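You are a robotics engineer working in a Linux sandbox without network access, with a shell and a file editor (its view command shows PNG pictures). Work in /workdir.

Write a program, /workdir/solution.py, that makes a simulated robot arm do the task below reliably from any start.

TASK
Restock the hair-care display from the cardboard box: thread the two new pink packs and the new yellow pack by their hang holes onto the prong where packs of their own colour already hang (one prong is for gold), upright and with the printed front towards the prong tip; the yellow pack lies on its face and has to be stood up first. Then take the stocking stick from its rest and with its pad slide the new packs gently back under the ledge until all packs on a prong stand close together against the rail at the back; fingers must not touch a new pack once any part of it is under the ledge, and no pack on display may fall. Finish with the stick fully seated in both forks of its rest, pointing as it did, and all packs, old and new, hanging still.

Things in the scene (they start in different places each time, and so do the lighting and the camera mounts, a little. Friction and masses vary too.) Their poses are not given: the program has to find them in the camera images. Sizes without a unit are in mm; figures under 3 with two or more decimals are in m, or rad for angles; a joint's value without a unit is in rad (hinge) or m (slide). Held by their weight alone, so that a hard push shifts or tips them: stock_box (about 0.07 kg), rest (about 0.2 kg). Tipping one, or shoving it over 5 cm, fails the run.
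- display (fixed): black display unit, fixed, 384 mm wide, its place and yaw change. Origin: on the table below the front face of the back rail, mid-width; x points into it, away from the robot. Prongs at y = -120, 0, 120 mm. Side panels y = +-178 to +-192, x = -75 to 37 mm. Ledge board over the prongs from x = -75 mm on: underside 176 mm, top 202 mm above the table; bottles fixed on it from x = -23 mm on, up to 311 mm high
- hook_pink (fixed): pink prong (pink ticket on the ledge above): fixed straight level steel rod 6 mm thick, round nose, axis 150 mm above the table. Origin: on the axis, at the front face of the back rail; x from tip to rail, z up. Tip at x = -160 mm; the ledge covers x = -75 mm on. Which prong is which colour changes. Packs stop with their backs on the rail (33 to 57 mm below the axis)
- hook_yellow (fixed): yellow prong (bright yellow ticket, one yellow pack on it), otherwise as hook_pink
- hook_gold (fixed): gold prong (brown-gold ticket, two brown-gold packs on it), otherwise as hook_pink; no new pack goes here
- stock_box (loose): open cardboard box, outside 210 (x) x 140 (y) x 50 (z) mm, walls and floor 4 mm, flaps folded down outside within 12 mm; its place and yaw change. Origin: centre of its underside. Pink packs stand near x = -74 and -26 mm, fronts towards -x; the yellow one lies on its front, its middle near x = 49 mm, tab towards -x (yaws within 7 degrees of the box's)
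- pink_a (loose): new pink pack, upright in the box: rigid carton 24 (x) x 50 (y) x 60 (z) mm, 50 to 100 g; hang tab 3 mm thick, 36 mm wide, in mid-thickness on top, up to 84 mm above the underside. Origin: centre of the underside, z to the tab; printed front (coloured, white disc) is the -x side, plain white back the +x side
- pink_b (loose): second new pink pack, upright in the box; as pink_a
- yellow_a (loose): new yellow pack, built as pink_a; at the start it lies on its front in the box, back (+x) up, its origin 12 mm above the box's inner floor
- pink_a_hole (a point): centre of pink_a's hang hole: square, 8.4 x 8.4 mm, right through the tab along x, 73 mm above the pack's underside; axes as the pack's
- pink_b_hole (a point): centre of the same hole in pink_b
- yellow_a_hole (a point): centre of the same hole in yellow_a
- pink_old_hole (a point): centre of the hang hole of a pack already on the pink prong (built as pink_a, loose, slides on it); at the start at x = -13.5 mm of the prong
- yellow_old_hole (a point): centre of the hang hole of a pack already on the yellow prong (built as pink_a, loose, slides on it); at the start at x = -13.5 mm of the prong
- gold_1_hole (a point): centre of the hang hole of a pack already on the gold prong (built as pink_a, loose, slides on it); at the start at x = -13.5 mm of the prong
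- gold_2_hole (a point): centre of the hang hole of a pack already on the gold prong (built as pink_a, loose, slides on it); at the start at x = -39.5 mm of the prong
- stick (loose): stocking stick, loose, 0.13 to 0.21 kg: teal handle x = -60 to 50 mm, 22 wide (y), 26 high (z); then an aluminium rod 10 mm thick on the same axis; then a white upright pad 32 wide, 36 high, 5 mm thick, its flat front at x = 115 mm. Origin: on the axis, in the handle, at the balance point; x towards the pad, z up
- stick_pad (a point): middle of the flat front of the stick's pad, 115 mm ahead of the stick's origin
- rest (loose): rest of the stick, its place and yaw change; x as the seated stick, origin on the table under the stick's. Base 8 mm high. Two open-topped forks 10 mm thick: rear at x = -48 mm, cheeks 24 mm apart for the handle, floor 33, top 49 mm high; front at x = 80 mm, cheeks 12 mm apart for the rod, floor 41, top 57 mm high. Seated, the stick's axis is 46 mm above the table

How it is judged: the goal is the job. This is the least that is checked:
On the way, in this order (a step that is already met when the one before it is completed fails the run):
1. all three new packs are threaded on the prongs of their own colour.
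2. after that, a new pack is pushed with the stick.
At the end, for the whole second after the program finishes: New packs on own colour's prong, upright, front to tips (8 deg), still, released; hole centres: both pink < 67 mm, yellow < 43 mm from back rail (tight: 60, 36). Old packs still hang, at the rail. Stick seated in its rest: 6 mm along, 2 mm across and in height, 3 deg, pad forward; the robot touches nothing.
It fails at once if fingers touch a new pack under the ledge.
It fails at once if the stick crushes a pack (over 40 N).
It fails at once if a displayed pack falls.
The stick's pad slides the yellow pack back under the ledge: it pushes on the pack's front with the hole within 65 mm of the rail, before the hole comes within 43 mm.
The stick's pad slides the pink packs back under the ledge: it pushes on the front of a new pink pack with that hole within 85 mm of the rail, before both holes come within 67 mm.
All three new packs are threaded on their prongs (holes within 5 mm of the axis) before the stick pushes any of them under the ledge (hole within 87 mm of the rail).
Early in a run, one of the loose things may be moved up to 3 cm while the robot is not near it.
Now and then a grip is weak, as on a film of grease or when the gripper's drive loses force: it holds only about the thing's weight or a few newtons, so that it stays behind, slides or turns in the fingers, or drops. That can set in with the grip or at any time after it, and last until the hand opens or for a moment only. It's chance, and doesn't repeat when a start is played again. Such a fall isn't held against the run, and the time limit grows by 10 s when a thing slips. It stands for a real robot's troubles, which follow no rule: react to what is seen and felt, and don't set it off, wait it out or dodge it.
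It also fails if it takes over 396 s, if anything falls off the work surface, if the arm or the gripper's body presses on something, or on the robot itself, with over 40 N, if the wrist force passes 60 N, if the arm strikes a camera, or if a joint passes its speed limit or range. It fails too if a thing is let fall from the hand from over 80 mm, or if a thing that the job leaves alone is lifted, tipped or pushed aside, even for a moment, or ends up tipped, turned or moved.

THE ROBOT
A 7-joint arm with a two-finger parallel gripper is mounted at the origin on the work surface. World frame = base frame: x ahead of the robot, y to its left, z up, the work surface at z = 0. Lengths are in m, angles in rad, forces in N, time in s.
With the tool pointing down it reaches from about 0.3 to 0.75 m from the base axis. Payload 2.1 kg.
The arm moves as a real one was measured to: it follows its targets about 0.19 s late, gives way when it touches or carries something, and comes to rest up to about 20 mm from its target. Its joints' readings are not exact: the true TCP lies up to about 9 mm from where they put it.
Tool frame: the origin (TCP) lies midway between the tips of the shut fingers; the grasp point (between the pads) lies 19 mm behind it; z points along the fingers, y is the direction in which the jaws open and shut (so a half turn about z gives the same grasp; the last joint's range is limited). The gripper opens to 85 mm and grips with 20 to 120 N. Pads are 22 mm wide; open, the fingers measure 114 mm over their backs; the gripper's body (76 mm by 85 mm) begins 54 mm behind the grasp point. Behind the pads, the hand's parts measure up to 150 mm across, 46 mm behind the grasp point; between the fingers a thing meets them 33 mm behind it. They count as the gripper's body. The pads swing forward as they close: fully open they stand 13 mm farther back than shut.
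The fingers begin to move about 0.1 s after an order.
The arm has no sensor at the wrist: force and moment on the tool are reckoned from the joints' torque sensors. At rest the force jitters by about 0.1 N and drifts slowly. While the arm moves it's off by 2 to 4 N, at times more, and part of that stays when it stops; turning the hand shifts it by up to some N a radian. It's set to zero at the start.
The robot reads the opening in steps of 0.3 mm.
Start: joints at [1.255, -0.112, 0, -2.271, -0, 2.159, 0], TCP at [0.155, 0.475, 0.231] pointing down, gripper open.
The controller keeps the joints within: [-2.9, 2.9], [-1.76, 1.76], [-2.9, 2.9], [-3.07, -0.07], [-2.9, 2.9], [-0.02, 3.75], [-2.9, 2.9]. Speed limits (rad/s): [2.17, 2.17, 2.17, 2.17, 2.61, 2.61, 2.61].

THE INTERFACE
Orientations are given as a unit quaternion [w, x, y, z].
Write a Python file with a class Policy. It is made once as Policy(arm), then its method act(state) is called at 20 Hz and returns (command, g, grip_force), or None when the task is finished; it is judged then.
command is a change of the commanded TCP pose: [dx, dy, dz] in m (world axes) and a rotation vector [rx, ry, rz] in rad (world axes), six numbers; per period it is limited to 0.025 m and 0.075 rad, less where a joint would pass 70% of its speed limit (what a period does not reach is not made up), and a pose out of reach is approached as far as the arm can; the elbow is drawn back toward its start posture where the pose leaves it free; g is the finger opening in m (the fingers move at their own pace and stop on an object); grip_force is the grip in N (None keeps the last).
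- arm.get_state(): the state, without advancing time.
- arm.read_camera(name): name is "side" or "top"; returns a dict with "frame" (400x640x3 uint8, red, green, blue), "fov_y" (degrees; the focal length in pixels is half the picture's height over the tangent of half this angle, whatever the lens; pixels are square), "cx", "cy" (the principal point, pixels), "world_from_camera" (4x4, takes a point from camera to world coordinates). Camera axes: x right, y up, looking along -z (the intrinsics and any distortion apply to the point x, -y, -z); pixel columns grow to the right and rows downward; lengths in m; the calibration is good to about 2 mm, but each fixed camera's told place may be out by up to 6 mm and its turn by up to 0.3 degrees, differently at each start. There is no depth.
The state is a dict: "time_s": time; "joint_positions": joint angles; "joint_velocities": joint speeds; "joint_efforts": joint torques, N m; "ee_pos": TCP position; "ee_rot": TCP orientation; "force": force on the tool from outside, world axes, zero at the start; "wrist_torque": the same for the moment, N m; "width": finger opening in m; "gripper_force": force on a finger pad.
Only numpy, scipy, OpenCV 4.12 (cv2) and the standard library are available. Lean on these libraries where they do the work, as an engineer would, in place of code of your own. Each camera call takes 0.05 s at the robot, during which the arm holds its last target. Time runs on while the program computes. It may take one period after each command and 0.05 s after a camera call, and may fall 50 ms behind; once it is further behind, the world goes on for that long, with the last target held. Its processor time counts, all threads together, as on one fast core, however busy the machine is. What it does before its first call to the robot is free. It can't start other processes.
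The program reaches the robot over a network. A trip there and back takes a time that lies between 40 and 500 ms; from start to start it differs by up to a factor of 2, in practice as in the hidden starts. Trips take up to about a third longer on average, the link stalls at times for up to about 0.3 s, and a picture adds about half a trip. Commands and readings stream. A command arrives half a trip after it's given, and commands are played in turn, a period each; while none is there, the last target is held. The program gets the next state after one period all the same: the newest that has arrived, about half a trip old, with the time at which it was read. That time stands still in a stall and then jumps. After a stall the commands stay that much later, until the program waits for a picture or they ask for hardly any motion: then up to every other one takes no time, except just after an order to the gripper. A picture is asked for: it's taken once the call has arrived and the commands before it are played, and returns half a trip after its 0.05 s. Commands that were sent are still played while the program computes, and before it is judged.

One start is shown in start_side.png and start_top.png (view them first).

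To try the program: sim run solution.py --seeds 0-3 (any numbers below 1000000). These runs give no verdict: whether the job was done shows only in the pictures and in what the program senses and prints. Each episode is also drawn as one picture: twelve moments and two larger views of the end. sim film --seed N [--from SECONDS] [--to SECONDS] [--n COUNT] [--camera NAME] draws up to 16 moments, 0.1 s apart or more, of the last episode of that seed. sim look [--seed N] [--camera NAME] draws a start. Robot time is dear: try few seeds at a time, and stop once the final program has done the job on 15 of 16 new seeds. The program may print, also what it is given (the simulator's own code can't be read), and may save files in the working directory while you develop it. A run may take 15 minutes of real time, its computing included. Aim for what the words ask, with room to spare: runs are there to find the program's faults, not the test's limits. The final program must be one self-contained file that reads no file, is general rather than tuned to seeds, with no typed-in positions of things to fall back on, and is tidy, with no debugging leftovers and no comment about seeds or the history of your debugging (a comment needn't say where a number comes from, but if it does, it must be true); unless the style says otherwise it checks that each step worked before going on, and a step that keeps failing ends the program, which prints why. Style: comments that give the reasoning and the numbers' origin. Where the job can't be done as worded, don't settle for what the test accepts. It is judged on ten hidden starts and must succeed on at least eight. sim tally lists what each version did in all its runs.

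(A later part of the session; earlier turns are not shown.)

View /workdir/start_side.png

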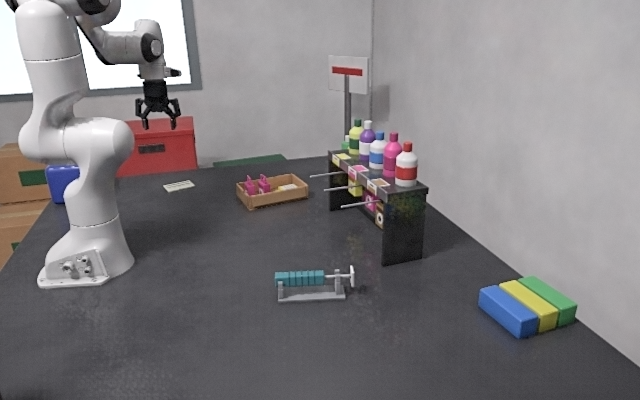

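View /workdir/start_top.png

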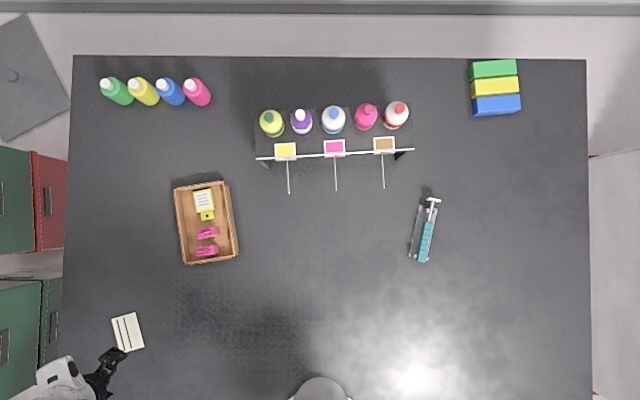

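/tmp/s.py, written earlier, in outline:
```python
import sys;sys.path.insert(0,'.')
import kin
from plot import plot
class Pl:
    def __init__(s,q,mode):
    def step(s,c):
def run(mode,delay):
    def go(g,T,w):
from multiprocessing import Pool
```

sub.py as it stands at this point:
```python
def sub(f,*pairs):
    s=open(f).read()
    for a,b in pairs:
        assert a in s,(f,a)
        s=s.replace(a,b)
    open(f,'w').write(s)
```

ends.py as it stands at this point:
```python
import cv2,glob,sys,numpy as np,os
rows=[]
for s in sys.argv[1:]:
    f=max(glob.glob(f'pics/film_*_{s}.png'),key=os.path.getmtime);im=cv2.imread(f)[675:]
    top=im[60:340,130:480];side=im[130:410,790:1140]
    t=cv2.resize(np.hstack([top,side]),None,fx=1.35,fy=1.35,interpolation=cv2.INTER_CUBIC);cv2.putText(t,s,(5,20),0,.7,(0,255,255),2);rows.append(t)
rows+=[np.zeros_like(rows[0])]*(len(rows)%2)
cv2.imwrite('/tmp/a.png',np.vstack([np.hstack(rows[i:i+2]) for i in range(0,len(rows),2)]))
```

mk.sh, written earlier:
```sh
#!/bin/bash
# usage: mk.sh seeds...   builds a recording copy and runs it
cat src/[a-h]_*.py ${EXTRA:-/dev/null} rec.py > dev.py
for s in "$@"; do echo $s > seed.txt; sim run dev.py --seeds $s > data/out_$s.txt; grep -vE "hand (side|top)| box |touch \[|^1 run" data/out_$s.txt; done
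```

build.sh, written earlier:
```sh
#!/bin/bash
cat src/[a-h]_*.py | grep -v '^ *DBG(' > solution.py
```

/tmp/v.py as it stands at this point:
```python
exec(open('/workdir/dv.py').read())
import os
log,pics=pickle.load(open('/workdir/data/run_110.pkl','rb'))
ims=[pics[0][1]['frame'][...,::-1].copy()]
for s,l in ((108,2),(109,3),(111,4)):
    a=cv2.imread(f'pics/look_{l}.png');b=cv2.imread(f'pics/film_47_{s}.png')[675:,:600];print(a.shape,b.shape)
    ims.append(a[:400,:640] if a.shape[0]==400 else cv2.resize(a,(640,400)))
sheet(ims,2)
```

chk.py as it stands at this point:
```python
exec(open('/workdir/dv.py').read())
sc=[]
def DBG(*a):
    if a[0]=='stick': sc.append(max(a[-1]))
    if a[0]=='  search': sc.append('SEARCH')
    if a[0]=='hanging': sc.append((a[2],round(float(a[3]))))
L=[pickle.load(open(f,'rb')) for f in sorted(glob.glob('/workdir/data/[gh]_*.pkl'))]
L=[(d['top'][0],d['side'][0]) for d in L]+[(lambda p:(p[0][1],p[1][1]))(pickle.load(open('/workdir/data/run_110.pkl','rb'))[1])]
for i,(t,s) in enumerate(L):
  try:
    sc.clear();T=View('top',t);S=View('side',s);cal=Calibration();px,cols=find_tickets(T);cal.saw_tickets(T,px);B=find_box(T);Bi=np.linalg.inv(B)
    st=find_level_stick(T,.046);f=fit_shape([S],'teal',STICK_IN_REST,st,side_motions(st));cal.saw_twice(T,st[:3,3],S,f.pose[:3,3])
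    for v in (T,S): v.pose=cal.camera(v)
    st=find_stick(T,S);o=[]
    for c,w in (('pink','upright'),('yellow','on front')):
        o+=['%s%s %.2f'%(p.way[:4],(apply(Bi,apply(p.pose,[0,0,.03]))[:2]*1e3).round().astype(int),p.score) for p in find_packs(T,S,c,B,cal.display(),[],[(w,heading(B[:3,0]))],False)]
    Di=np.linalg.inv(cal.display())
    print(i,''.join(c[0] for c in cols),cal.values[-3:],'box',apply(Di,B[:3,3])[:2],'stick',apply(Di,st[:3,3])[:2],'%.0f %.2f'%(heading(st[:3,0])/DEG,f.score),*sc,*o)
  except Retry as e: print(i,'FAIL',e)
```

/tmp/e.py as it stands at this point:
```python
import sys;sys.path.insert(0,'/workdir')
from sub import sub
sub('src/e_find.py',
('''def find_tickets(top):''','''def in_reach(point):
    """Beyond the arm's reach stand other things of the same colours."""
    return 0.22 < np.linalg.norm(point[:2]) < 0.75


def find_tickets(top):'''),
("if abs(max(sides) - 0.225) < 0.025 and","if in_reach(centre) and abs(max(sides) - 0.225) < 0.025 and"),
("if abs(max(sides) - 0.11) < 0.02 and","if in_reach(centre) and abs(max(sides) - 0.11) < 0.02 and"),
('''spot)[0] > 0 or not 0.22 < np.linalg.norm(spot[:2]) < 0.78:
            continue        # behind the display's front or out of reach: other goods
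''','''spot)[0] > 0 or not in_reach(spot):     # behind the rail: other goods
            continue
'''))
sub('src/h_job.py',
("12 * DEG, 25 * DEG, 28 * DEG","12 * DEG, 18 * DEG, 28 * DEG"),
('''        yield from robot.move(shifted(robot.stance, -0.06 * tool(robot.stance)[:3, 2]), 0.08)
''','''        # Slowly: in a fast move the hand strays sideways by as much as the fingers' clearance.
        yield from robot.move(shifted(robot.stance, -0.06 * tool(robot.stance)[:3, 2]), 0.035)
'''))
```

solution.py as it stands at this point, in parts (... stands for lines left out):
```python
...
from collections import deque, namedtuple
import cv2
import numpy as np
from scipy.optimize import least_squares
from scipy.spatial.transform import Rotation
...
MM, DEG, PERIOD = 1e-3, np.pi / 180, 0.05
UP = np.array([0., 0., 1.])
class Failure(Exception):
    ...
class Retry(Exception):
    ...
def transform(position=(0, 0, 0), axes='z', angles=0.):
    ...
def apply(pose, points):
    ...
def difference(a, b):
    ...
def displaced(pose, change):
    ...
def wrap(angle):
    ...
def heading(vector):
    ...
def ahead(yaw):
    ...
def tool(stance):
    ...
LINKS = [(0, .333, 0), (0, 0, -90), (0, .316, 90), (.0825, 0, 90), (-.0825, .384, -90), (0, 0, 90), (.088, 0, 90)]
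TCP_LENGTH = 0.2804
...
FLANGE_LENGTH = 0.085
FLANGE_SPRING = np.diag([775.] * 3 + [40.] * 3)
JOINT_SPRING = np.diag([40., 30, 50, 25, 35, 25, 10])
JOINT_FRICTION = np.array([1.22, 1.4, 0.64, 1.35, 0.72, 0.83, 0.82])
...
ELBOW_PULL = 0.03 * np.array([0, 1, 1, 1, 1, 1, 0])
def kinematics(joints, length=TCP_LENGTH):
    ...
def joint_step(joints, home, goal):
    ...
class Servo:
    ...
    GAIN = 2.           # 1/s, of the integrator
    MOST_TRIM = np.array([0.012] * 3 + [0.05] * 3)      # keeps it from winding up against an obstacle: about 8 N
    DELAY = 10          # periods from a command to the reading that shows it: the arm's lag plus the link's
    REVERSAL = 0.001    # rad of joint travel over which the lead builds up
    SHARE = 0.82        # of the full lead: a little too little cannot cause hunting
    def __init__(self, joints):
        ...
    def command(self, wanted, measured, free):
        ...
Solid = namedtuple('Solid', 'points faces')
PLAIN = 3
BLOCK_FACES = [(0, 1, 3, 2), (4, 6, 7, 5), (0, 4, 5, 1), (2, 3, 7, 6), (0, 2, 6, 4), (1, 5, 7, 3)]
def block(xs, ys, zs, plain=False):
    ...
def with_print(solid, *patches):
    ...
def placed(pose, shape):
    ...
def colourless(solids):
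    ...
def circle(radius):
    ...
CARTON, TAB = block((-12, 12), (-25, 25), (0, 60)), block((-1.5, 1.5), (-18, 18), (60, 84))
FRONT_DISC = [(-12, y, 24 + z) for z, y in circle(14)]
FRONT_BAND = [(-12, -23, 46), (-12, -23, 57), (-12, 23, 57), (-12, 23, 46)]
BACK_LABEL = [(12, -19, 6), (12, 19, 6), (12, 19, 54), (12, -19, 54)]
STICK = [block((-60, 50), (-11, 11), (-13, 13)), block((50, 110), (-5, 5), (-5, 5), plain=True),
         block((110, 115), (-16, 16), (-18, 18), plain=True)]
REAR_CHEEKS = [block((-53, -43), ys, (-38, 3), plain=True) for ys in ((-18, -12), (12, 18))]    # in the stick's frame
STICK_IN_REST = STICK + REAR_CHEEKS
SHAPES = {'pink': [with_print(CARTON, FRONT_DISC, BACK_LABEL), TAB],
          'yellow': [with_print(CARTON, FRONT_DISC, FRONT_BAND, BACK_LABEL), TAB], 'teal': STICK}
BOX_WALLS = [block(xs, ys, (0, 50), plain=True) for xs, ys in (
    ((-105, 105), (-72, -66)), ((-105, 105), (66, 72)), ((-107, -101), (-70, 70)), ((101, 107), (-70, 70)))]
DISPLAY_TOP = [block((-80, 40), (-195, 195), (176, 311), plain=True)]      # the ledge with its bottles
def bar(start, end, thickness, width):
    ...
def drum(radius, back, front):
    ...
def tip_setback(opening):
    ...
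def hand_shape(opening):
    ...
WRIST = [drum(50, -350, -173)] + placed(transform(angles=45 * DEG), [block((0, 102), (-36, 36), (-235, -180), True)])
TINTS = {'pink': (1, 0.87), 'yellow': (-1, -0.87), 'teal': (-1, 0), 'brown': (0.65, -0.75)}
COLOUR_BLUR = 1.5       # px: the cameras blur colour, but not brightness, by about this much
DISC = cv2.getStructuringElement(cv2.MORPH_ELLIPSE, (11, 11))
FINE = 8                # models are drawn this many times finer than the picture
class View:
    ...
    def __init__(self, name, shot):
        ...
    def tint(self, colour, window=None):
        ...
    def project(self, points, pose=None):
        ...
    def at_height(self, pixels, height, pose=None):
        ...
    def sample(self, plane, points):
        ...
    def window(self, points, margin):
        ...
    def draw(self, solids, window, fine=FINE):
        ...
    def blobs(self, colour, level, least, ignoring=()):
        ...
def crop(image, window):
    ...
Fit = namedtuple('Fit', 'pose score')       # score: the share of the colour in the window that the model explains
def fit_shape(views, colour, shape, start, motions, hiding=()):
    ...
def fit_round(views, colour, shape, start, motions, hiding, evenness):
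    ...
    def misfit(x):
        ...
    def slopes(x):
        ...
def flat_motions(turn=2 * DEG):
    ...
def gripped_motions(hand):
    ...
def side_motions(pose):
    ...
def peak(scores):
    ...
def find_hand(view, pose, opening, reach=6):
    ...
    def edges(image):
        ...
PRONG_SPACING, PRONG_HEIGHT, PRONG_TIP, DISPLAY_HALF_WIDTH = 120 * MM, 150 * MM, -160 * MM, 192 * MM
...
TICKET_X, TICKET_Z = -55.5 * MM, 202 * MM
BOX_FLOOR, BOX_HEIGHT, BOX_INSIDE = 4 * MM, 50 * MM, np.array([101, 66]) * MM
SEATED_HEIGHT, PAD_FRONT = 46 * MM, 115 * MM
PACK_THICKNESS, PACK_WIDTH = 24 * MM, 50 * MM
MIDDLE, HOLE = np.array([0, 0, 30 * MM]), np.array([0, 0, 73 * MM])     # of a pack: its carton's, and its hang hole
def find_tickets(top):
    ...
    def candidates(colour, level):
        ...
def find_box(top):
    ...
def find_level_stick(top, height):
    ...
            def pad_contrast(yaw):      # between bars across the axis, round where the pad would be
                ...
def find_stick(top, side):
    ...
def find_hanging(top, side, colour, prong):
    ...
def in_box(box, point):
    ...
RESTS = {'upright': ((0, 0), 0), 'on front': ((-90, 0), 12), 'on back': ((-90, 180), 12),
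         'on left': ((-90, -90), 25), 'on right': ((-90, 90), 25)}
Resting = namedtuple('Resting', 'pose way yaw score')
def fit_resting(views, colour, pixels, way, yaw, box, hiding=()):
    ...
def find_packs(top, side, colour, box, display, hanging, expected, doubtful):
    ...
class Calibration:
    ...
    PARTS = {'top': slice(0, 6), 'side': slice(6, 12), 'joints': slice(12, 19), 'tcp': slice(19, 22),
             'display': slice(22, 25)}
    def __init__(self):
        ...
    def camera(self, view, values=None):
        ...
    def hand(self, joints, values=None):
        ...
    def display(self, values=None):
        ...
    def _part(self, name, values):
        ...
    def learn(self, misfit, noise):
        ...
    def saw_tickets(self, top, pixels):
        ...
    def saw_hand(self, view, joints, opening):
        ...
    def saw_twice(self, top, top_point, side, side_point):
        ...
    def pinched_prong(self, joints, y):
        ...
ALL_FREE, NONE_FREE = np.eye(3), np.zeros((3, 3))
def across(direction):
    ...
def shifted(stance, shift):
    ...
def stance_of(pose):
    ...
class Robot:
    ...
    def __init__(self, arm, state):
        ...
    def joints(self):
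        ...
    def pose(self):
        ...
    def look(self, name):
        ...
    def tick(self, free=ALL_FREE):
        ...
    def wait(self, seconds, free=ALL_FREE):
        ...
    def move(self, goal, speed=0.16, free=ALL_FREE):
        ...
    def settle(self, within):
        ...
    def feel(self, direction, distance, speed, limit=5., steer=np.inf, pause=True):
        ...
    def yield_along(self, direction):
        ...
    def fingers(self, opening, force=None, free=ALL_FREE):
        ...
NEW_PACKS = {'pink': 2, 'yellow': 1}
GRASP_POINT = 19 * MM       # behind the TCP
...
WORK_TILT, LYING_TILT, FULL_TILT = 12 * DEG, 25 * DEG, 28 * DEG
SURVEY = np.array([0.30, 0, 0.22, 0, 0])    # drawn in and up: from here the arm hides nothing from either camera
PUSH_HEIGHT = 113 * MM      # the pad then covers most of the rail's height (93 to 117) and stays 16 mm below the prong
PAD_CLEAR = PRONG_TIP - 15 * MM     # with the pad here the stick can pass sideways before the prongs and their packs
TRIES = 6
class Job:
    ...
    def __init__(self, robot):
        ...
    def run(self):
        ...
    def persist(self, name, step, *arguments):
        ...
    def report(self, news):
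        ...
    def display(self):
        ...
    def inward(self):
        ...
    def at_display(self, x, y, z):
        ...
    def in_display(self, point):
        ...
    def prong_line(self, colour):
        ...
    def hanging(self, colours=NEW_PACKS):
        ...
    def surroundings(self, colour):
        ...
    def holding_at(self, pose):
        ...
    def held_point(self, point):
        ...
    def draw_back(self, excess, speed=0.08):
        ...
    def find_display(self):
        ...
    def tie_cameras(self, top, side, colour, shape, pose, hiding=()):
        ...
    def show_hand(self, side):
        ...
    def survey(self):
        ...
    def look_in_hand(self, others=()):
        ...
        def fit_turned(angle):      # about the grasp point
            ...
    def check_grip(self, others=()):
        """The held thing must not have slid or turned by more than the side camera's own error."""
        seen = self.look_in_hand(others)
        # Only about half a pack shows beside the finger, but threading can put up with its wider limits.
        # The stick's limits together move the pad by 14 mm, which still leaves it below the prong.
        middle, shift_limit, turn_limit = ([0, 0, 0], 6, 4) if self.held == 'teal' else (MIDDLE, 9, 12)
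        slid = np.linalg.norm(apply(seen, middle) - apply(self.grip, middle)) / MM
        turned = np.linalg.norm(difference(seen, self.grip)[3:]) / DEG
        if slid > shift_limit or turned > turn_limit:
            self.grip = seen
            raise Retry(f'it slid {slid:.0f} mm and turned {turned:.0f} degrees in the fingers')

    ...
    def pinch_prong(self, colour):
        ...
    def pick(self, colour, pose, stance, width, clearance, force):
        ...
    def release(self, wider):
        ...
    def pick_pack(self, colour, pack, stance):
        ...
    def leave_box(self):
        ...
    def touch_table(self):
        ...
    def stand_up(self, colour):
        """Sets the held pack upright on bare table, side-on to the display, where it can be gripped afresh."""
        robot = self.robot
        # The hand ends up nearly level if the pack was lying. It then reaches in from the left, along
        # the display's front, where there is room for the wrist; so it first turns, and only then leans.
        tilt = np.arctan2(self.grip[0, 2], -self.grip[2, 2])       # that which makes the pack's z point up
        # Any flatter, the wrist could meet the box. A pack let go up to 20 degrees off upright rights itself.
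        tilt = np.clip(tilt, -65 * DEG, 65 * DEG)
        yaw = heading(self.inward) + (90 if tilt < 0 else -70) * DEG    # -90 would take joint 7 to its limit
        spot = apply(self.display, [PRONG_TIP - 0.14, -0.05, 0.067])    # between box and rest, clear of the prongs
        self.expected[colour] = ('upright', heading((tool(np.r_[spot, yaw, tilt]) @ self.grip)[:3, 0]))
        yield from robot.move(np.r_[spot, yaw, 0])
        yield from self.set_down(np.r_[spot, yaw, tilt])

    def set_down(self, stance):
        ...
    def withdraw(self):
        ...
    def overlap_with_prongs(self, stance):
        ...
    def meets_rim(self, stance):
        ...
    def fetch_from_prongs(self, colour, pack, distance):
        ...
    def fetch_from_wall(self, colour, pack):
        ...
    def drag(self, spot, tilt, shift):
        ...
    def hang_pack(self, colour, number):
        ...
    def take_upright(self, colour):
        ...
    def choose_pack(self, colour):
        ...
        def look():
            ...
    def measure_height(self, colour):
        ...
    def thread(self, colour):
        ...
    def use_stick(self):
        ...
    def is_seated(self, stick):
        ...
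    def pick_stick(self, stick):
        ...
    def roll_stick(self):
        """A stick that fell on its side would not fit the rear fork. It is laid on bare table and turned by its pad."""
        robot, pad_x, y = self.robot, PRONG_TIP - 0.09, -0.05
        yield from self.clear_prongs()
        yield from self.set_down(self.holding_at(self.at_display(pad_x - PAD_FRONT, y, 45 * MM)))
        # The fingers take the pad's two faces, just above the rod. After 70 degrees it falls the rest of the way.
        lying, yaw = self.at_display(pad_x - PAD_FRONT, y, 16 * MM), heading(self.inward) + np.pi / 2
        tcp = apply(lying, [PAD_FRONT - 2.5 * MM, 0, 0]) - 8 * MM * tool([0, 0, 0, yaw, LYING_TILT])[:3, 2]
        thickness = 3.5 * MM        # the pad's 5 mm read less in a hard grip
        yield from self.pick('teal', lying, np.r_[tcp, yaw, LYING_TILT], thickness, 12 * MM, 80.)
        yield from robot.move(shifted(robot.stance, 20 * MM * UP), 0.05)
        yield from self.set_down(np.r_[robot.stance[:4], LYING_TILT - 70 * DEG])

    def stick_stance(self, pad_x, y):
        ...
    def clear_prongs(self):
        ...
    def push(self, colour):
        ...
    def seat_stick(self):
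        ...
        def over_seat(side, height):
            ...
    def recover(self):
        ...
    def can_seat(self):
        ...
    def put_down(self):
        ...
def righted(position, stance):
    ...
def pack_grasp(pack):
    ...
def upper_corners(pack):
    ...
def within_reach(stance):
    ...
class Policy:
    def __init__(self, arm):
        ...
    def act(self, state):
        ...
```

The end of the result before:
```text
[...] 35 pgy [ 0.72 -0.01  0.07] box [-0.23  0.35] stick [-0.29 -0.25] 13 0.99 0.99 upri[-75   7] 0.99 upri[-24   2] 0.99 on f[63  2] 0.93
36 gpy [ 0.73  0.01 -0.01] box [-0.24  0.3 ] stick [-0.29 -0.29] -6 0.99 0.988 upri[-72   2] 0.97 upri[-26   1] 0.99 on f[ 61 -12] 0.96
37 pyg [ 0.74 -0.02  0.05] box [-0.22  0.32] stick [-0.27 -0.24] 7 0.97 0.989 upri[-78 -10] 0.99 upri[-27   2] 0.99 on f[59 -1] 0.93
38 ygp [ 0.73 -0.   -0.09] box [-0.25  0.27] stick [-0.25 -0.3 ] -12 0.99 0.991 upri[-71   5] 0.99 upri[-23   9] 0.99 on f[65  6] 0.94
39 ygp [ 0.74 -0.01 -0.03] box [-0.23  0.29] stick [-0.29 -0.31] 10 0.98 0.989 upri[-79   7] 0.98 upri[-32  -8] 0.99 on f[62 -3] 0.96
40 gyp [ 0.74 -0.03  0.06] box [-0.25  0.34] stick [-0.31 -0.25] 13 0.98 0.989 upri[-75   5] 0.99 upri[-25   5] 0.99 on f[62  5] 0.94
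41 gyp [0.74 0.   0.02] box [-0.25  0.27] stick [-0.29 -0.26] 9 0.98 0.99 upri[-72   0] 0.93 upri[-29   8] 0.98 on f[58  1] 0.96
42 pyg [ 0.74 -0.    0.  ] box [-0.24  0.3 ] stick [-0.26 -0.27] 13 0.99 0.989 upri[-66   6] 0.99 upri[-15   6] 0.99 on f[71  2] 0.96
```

```bash
cd /workdir && export OMP_NUM_THREADS=1 OPENBLAS_NUM_THREADS=1; cat > /tmp/v.py <<'E'
exec(open('/workdir/dv.py').read())
L=[pickle.load(open(f,'rb')) for f in sorted(glob.glob('/workdir/data/[gh]_*.pkl'))]
ims=[]
for i in (41,2,6,20,28,30):
    t,s=L[i]['top'][0],L[i]['side'][0]
    T=View('top',t);S=View('side',s);cal=Calibration();px,cols=find_tickets(T);cal.saw_tickets(T,px);B=find_box(T);sol=[]
    for c,w in (('pink','upright'),('yellow','on front')):
        for p in find_packs(T,S,c,B,cal.display(),[],[(w,heading(B[:3,0]))],False):
            sol+=placed(p.pose,[CARTON]);print(i,c,round((p.yaw-heading(B[:3,0]))/DEG,1),round(p.score,2))
    ims.append(overlay(t,T,sol,T.project(B[:3,3]),(56,80),8))
sheet(ims,3)
E
python3 /tmp/v.py; cat > /tmp/x.py <<'E'
_pp=Job.pick;_n=[0]
def _p(s,c,*a):
    yield from _pp(s,c,*a)
    if c=='yellow':
        _n[0]+=1
        if _n[0]<3: raise Retry('forced')
Job.pick=_p
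def _us(s): yield from s.robot.tick()
Job.use_stick=_us
E
EXTRA=/tmp/x.py ./mk.sh 108 >/dev/null; cut -c1-200 data/out_108.txt | grep -vE "hanging|hand (side|top)|touch \["; sim tally | tail -2
```

View /tmp/a.png

```text
41 pink -9.3 0.93
41 pink -5.5 0.98
41 yellow -0.2 0.96
2 pink -4.2 0.94
2 pink 3.2 0.98
2 yellow 2.6 0.96
6 pink 0.8 0.94
6 pink -1.7 0.97
6 yellow -2.3 0.96
20 pink 7.5 0.95
20 pink 5.8 0.96
20 yellow 1.7 0.93
28 pink 5.0 0.95
28 pink -3.9 0.97
28 yellow -1.1 0.96
30 pink -3.4 0.97
30 pink -4.2 0.99
30 yellow -2.1 0.9
seed 108: ran (171.29 s, 7.95 s of it while the program computed)
  peaks (forces smoothed over 0.04 s; joint_speed as a share of its limit): {'wrist_N': 9.29, 'joint_speed': 0.46}
  printed:
    0.0 tie teal [2.35 0.39 6.56] 0.98
    10.3 pinch 5.03 [-144.35  122.72  124.47]
     12 s  find the pink prong by touch: done
    16.8 pinch 5.03 [-143.7  -120.81  123.88]
     18 s  find the yellow prong by touch: done
    19.9 box [479.13 298.65] 12.47
     21 s  look over the table: done
    19.9 pack pink 208 upright [407.97 274.13   4.  ] 13.86 0.99
    19.9 pack pink 194 upright [450.73 290.33   4.  ] 12.21 0.99
    19.9 tie pink [0.28 0.07 4.34] 0.96
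    19.9 pack pink 208 upright [407.91 273.97   4.  ] 13.77 0.99
    19.9 pack pink 194 upright [450.72 290.06   4.  ] 12.16 0.99
    28.1 grip 49.43 52.63 [ 1.    0.74  0.63  1.72 -2.14 -2.19]
    32.4 in hand pink [-1.19  0.03 -0.29  0.01  0.36 -0.  ] 0.92
    35.2 height error -0.04
    43.3 thread False [28.11 -0.64 -0.27] [ 0.22 -1.72 -2.07]
    44.1 carried True [-0.05 -0.   -0.91]
    47.7 box [479.11 297.95] 12.51
     48 s  hang pink pack 1: done
    47.7 pack pink 195 upright [450.91 289.98   4.  ] 11.95 0.99
    56.1 grip 49.43 52.39 [ 0.82  0.18  1.2   1.18 -2.89 -5.42]
    60.3 in hand pink [-1.47  0.04 -0.35  0.03  1.11 -0.  ] 0.96
    63.2 height error -0.09
    71.8 thread False [27.89 -0.7  -0.19] [ 0.83 -2.5  -1.58]
    72.8 carried True [ 0.58  0.07 -1.11]
    76.5 box [479.05 298.26] 12.18
     77 s  hang pink pack 2: done
    76.5 pack yellow 297 on front [563.51 322.36  16.  ] 10.12 0.90
    76.5   search [('on front', 10, np.float64(0.89)), ('upright', 24, np.float64(0.772)), ('upright', -165, np.float64(0.766)), ('upright', 32, np.float64(0.761)), ('upright', -154, np.float64(0.741)
    87.5 grip 48.84 53.45 [ 0.67  0.58  1.77  1.34 -2.68  0.33]
     87 s  hang yellow pack 1: forced
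    92.8 box [479.13 297.75] 12.67
    92.8 pack yellow 293 on front [565.03 324.58  16.  ] 10.54 0.89
    92.8   search [('on front', 10, np.float64(0.884)), ('upright', 21, np.float64(0.767)), ('upright', -170, np.float64(0.763)), ('upright', 27, np.float64(0.752)), ('on right', 80, np.float64(0.742)
    103.6 grip 48.84 53.44 [ 0.64  0.54  1.46  1.15 -2.6   0.33]
    104 s  hang yellow pack 1: forced
    108.9 box [479.29 298.36] 12.54
    108.9 pack yellow 300 on front [566.49 325.82  16.  ] 9.62 0.90
    108.9   search [('on front', 10, np.float64(0.89)), ('upright', -172, np.float64(0.764)), ('upright', 20, np.float64(0.761)), ('upright', 26, np.float64(0.748)), ('on right', 79, np.float64(0.741)
    120.6 grip 48.84 53.39 [ 0.79  0.68  1.41  1.35 -2.89  0.51]
    139.5 box [479.63 298.54] 12.51
    139.5 pack yellow 205 upright [446.11 -28.57   0.  ] 88.86 0.99
    148.6 grip 49.43 53.01 [ 1.27 -0.02  1.09  2.63 -1.21 -1.69]
    152.7 in hand yellow [-2.36  0.05 -1.38  0.08  3.42 -0.01] 0.95
    155.4 height error 0.31
    164.4 thread False [28.22 -0.34 -0.3 ] [ 1.76 -2.3  -1.98]
    165.4 carried True [ 0.68 -0.45 -0.99]
    169.0 box [479.63 298.7 ] 12.38
    170 s  hang yellow pack 1: done
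    170 s  push the packs home and seat the stick: done
seed 108 drawn, picture: /workdir/pics/film_79_108.png
1 run
version 24, screen.py: 30 runs, on seeds 200-229; peak wrist force 0 N, highest fall 0 mm, largest shift of a thing to be left alone 0 mm
version 25, dev.py: 1 runs, on seeds 108; peak wrist force 9 N, highest fall 0 mm, largest shift of a thing to be left alone 1 mm
```

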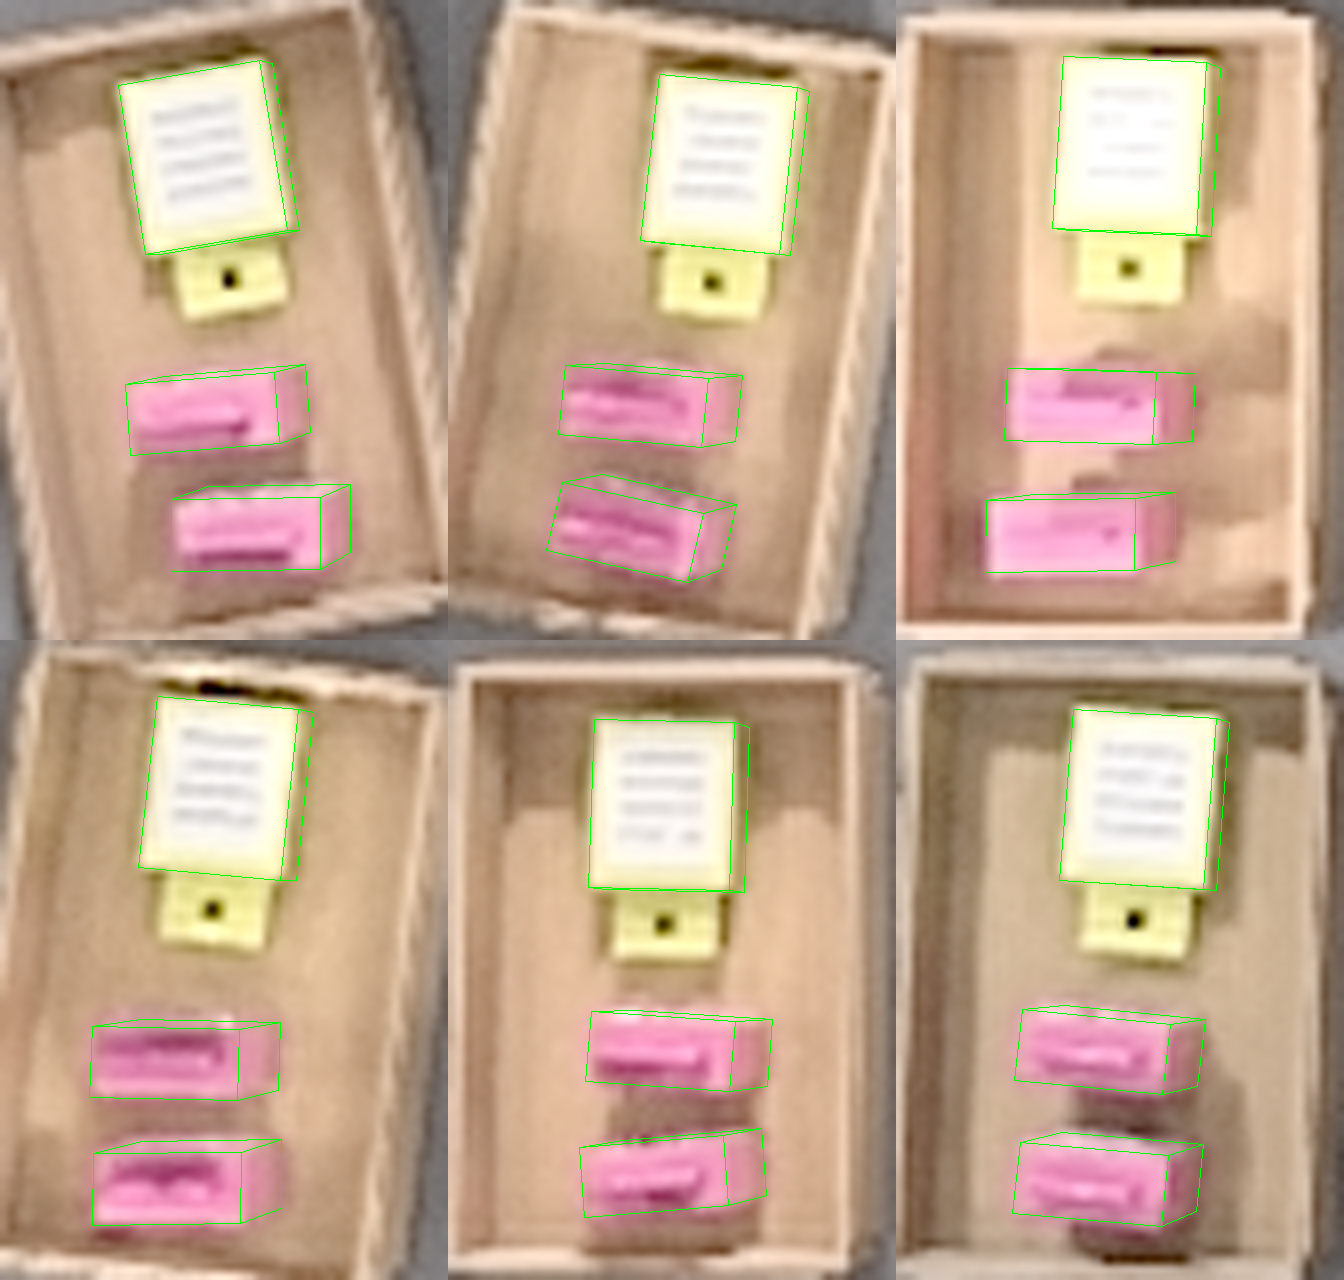

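```bash
cd /workdir && export OMP_NUM_THREADS=1 OPENBLAS_NUM_THREADS=1; cat > /tmp/v.py <<'E'
exec(open('/workdir/dv.py').read())
L=[pickle.load(open(f,'rb')) for f in sorted(glob.glob('/workdir/data/[gh]_*.pkl'))]
R=[]
for d in L:
    T=View('top',d['top'][0]);B=find_box(T)
    def n(c,l): return sum(in_box(B,T.at_height(p.mean(0),.03)) for p in T.blobs(c,l,60))
    ok=[l for l in range(6,60) if n('pink',l)==2];oy=[l for l in range(3,40) if n('yellow',l)==1]
    R.append((min(ok),max(ok),min(oy),max(oy)))
R=np.array(R);print(np.sort(R[:,0]),np.sort(R[:,1]),np.sort(R[:,2]),np.sort(R[:,3]),sep='\n')
E
python3 /tmp/v.py
```

```text
[ 6  6  6  6  6  6  6  6  6  6  6  6  6  6  6  6  6  6  6  6  6  6  6  6  6  6  6  6  6  6  6  6  7  7  7  7  8  8  8 10 10 11]
[35 35 41 41 42 42 43 43 45 45 46 47 47 47 47 47 47 48 48 48 48 48 48 48 49 49 49 49 50 50 50 50 51 51 51 51 51 51 51 52 52 55]
[3 3 3 3 3 3 3 3 3 3 3 3 3 3 3 3 3 3 3 3 3 3 3 3 3 3 3 3 3 3 3 3 3 3 3 3 3 3 3 4 4 4]
[21 22 23 23 24 24 24 24 24 25 25 25 25 26 26 26 27 27 27 27 27 27 27 27 27 28 28 28 28 29 29 29 29 29 29 29 29 30 30 30 31 32]
```

```bash
cd /workdir && cat > /tmp/e.py <<'E'
import sys;sys.path.insert(0,'/workdir')
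from sub import sub
sub('src/h_job.py',
("        robot, pad_x, y = self.robot, PRONG_TIP - 0.09, -0.05\n","        robot, pad_x, y, tilt = self.robot, PRONG_TIP - 0.09, -0.05, 25 * DEG\n"),
("8 * MM * tool([0, 0, 0, yaw, LYING_TILT])","8 * MM * tool([0, 0, 0, yaw, tilt])"),
("np.r_[tcp, yaw, LYING_TILT], thickness","np.r_[tcp, yaw, tilt], thickness"),
("LYING_TILT - 70 * DEG","tilt - 70 * DEG"),
("A pack let go up to 20 degrees off upright rights itself.","The pack rights itself from any lean below 22 degrees."),
("turn by more than the side camera's own error.","") if 0 else ("must not have slid or turned by more than the side camera's own error.","must not have slid or turned by more than the next move can put up with."),
("        # Only about half a pack shows beside the finger, but threading can put up with its wider limits.\n","        # Only about half a pack shows beside the finger, so it is seen less exactly than the stick.\n"))
E
python3 /tmp/e.py; ./build.sh && python3 -m pyflakes solution.py; awk 'length>120{print FILENAME": "FNR": "length}' solution.py; grep -n "DBG\|seed" solution.py; grep -n "#" solution.py | sed 's/^\([0-9]*\):.*# /\1 /' | cut -c1-150; grep -n "^[a-z]" solution.py | sed -n 1,12p
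```

```text
70 ---------------------------------------------------------------------------------------- the arm
72 Franka Panda link table (a, d, alpha; modified Denavit-Hartenberg). With TCP_LENGTH past the
73 last joint it reproduces the TCP that the robot reports.
76 The arm acts like springs near the flange and in the joints, pulling against dry joint friction.
77 These figures were fitted to recorded moves, which they describe to about 0.8 mm.
82 Each period the controller draws these shares of the joints' way back to the start posture, as far
83 as the TCP allows (also from the recordings).
115 1/s, of the integrator
116 keeps it from winding up against an obstacle: about 8 N
117 periods from a command to the reading that shows it: the arm's lag plus the link's
118 rad of joint travel over which the lead builds up
119 of the full lead: a little too little cannot cause hunting
123 where the joints are meant to be
124 the controller's present target
125 -1..1: which way each joint is being led
127 the integrator
128 its latest values, oldest first
129 wanted poses of the last 0.7 s, oldest first
130 the largest joint step of the last period
134 The arm runs 0.35 to 0.7 s behind, so it is compared with the nearest pose of that age.
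137 Corrections that are still on their way are not asked for again.
140 any faster, lag swamps the error
153 The controller drops what exceeds 25 mm or 0.075 rad a period, so the changes stay below that.
162 ------------------------------------------------------------------------------ shapes of things
164 A shape is a list of convex solids. A face is (corner numbers, paint): paints 0..2 are the thing's
165 colour on faces across its x, y and z (each is lit differently); PLAIN is black, white or grey.
199 Sizes are the task's; the print was measured in the pictures. The band across the front is orange on a
200 yellow pack, which has no yellow tint, and dark pink on a pink one.
207 in the stick's frame
213 the ledge with its bottles
248 The white wrist above the hand, generously, with the grip that sticks out of it at 45 degrees.
252 ---------------------------------------------------------------------------------------- vision
254 Weights of the colour planes (Cr, Cb). The first two are square to cardboard's colour, so that
255 the box, like all that is grey, vanishes from them.
257 px: the cameras blur colour, but not brightness, by about this much
259 models are drawn this many times finer than the picture
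267 an earlier View of what lies behind the hand, if there is one
273 Most of the picture is grey table, so the median is the light's colour cast.
280 teal also counts as yellow by its weights, but has less red than grey
314 it faces the camera
334 score: the share of the colour in the window that the model explains
353 Only pixels within 5 of the coloured parts count, so that neighbours of the same colour do not pull at it.
357 A background of the opposite colour (cardboard behind teal) blurs into the thing's edges.
360 no colour to speak of
423 a faint edge counts nearly as much as a strong one
432 -------------------------------------------------------------------------------- finding things
435 The middle of a ticket on the ledge. Its x was measured, against the prong tips and by pushing up to the rail.
440 of a pack: its carton's, and its hang hole
454 a ticket's colour is about 40 x 24 mm
480 The outline is the rim on the far side and the foot on the near side: take a height between.
495 between bars across the axis, round where the pad would be
501 the handle's middle is at x = -5 mm
526 a carton's top
537 The ways a pack can rest: Euler angles (YX) before any yaw, and its origin's height above the floor.
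538 The lying ones have the tab towards -x.
548 of the colour seen from above
566 behind the rail: other goods
574 Front and back can both be out of sight; then the expected facing decides.
582 ----------------------------------------------------------------------------------- calibration
594 The arm's own errors start from a fit to recorded runs, and are refined in each run.
598 Spreads are about half the task's bounds: 6 mm and 0.3 degrees for a camera, 9 mm at the TCP.
622 over five standard deviations
639 true matches score 0.4 to 0.7
643 The side view is taken often, with much the same small error each time, so it counts for less.
658 ---------------------------------------------------------------------------------------- motion
684 where the hand is wanted
686 of the thing in the fingers, if there is one
687 that thing is on its way onto a support: a weak grip will do
705 The controller works in the joints' own, slightly wrong, coordinates.
728 With the wrist nearly straight a slow hand needs fast joints. The controller drops what
729 exceeds 0.076 rad a period, so the pace keeps them to 0.05.
737 the reading's error and a held thing's weight stay below 10 N
774 by time, as a stalled link repeats a reading
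782 --------------------------------------------------------------------------------------- the job
785 behind the TCP
786 A small lean keeps the wrist clear of the ledge and bottles. A large one straightens the wrist and
787 makes the arm swing about, so it is used only where it is needed.
789 drawn in and up: from here the arm hides nothing from either camera
790 the pad then covers most of the rail's height (93 to 117) and stays 16 mm below the prong
791 with the pad here the stick can pass sideways before the prongs and their packs
800 from the last survey
801 by colour, in the display's frame
802 by colour: the joints when shut on that prong
803 x of the new packs in front of the ledge
804 colours that the stick has still to push home
805 by colour: how a pack that was handled should rest
806 the present step has gone wrong before
807 colour of the thing last gripped
808 its pose in the tool frame
809 the TCP's place when it was gripped
810 the stick in its rest, as the cameras saw it
811 the same as the hand felt it: joints and grip
820 pink first: they stand in the way of the yellow one
844 ---- Places. They are worked out anew each time, as the calibration keeps improving.
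866 the hole is 2.4 mm wider than the prong
887 ---- Looking
933 about the grasp point
948 Only about half a pack shows beside the finger, so it is seen less exactly than the stick.
949 The stick's limits together move the pad by 14 mm, which still leaves it below the prong.
957 ---- Finding a prong by touch
963 The prong meets the pads 25 mm behind the tips, not far from where a held pack has its hole.
980 ---- Picking up and setting down
993 The pads centre the thing and square it, so only where it lies between them is left to the pictures.
1012 The box is barely wider than the knuckles, so in it the fingers open less.
1014 Carried low, a pack that slips has not far to fall; yet it clears the rim even if it sinks 25 mm.
1030 the arm gives 7 mm before it feels 5 N
1037 The hand ends up nearly level if the pack was lying. It then reaches in from the left, along
1038 the display's front, where there is room for the wrist; so it first turns, and only then leans.
1039 that which makes the pack's z point up
1040 Any flatter, the wrist could meet the box. The pack rights itself from any lean below 22 degrees.
1042 -90 would take joint 7 to its limit
1043 between box and rest, clear of the prongs
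1059 Slowly: in a fast move the hand strays sideways by as much as the fingers' clearance.
1064 ---- Packs that have fallen or been moved to where the usual grip has no room
1082 by its front or its back, whichever is nearer
1101 on the box's centre line, clear of its ends
1108 The edge of the finger tips that touches is 11 mm from the TCP. It starts 7 mm above the pack.
1114 about 5 N
1119 ---- Hanging a pack
1123 a try that was broken off may yet have left it on the prong
1133 at worst: fetch it out twice, stand it up, turn it round, take it
1160 untouched packs tie the cameras at the box
1167 a stray one first
1172 A little towards the middle, as the box or the rest can stand close to the outer prongs.
1187 28 mm on, a pack is safe from slipping off, and one that it pushes ahead stops 21 mm short of the ledge.
1190 The prong's round nose takes in errors of 3 to 4 mm; if it misses, the places round about are tried.
1206 A pack that sank in the fingers could have passed under the prong, so the prong must be felt to
1207 carry it. A weak grip gives way instead; then the camera has to show the hole on the prong.
1218 ---- The stick
1233 the handle is 22 mm wide and 26 high; widths read 1 mm short
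1254 At the balance point, so that its weight does not turn it, unless the hand would then meet a prong.
1266 Coming back to these joint angles finds the forks' 1 mm of play, whatever the calibration's error.
1268 anew each time: a grip can nudge the rest
1269 slowly, not to drag the rest
1277 The fingers take the pad's two faces, just above the rod. After 70 degrees it falls the rest of the way.
1280 the pad's 5 mm read less in a hard grip
1294 of the front pack's face, with one old pack behind
1299 Sliding takes about 1 N. The last stretch is slow, so that despite the delay the force stays far below 40 N.
1321 keep the pad before the prongs on the way there
1329 The forks are 16 mm deep.
1344 ---- Starting afresh
1352 The fingers are closing, but they may yet catch a pack's tab or the stick's rod.
1356 it has not left its place yet
1358 go on watching for a drop
1361 among the prongs: straight out
1384 of the thing, ahead of the TCP
1387 box and rest can stand close to the outer prongs
1390 A weak grip may give way without a force that can be felt: stop before the palm meets the tab.
1403 The finger tips end flush with the pack's back, and the tab stays 15 mm short of the palm.
1406 From the tab's end, as the hand must still be above the table after a quarter turn. With the tips
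1407 no lower than 5 mm below the pack's middle, the knuckles stay just above the box's rim.
1420 joint 7 reaches 2.9, and a lean can use up 0.6 of that
1422 Fingers that lean outwards straighten the wrist, and then joints 5 and 7 swing about. By the kinematics
1423 that sets in at 8 degrees when 0.38 m from the base axis, and at 26 degrees when 0.62 m from it.
4:the cameras only find things, and the close fits are measured by touch: a prong's place by pinching it,
5:a hole's height by standing the pack on the table, the stick's seat by returning to where it was gripped.
8:from collections import deque, namedtuple
10:import cv2
11:import numpy as np
12:from scipy.optimize import least_squares
13:from scipy.spatial.transform import Rotation
15:cv2.setNumThreads(1)
20:class Failure(Exception):
24:class Retry(Exception):
28:def transform(position=(0, 0, 0), axes='z', angles=0.):
36:def apply(pose, points):
```

```bash
cd /workdir && sed -i 's/true matches score 0.4 to 0.7/true matches score 0.35 to 0.75/' src/f_calib.py && ./build.sh && md5sum solution.py && sim run solution.py --seeds 300-303 | tee data/final_1.txt | grep -v "by touch: done\|table: done\|drawn"; python3 ends.py 300 301 302 303; sim tally | tail -1
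```

View /tmp/a.png

```text
59c552bb940730a768c5fc4457b14ec3  solution.py
seed 300: ran (230.74 s, 1.18 s of it while the program computed)
  peaks (forces smoothed over 0.04 s; joint_speed as a share of its limit): {'wrist_N': 22.77, 'joint_speed': 0.47}
  printed:
     50 s  hang pink pack 1: done
     59 s  hang pink pack 2: the grip has gone weak
     75 s  hang pink pack 2: the grip has gone weak
    110 s  hang pink pack 2: done
    171 s  hang yellow pack 1: done
    198 s  the pink packs stopped the pad 0.2 mm from where they stand tight
    211 s  the yellow packs stopped the pad 0.1 mm from where they stand tight
    229 s  push the packs home and seat the stick: done
seed 301: ran (202.02 s, 1.26 s of it while the program computed)
  peaks (forces smoothed over 0.04 s; joint_speed as a share of its limit): {'wrist_N': 10.9, 'joint_speed': 0.47}
  printed:
     51 s  hang pink pack 1: done
     79 s  hang pink pack 2: done
    139 s  hang yellow pack 1: done
    168 s  the pink packs stopped the pad 0.6 mm from where they stand tight
    182 s  the yellow packs stopped the pad 0.9 mm from where they stand tight
    200 s  push the packs home and seat the stick: done
seed 302: ran (203.44 s, 1.12 s of it while the program computed)
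  peaks (forces smoothed over 0.04 s; joint_speed as a share of its limit): {'wrist_N': 10.89, 'joint_speed': 0.48}
  printed:
     55 s  hang pink pack 1: done
     84 s  hang pink pack 2: done
    143 s  hang yellow pack 1: done
    170 s  the pink packs stopped the pad 0.4 mm from where they stand tight
    183 s  the yellow packs stopped the pad 0.4 mm from where they stand tight
    202 s  push the packs home and seat the stick: done
seed 303: ran (253.73 s, 4.17 s of it while the program computed)
  peaks (forces smoothed over 0.04 s; joint_speed as a share of its limit): {'wrist_N': 11.79, 'joint_speed': 0.46}
  printed:
     49 s  hang pink pack 1: done
     78 s  hang pink pack 2: done
     86 s  hang yellow pack 1: the grip has gone weak
    133 s  hang yellow pack 1: the grip has gone weak
    166 s  hang yellow pack 1: done
    179 s  push the packs home and seat the stick: the grip has gone weak
    222 s  the pink packs stopped the pad 0.3 mm from where they stand tight
    236 s  the yellow packs stopped the pad 1.0 mm from where they stand tight
    252 s  push the packs home and seat the stick: done
4 run
version 26, solution.py as it stands: 4 runs, on seeds 300-303; peak wrist force 23 N, highest fall 1 mm, largest shift of a thing to be left alone 1 mm
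```

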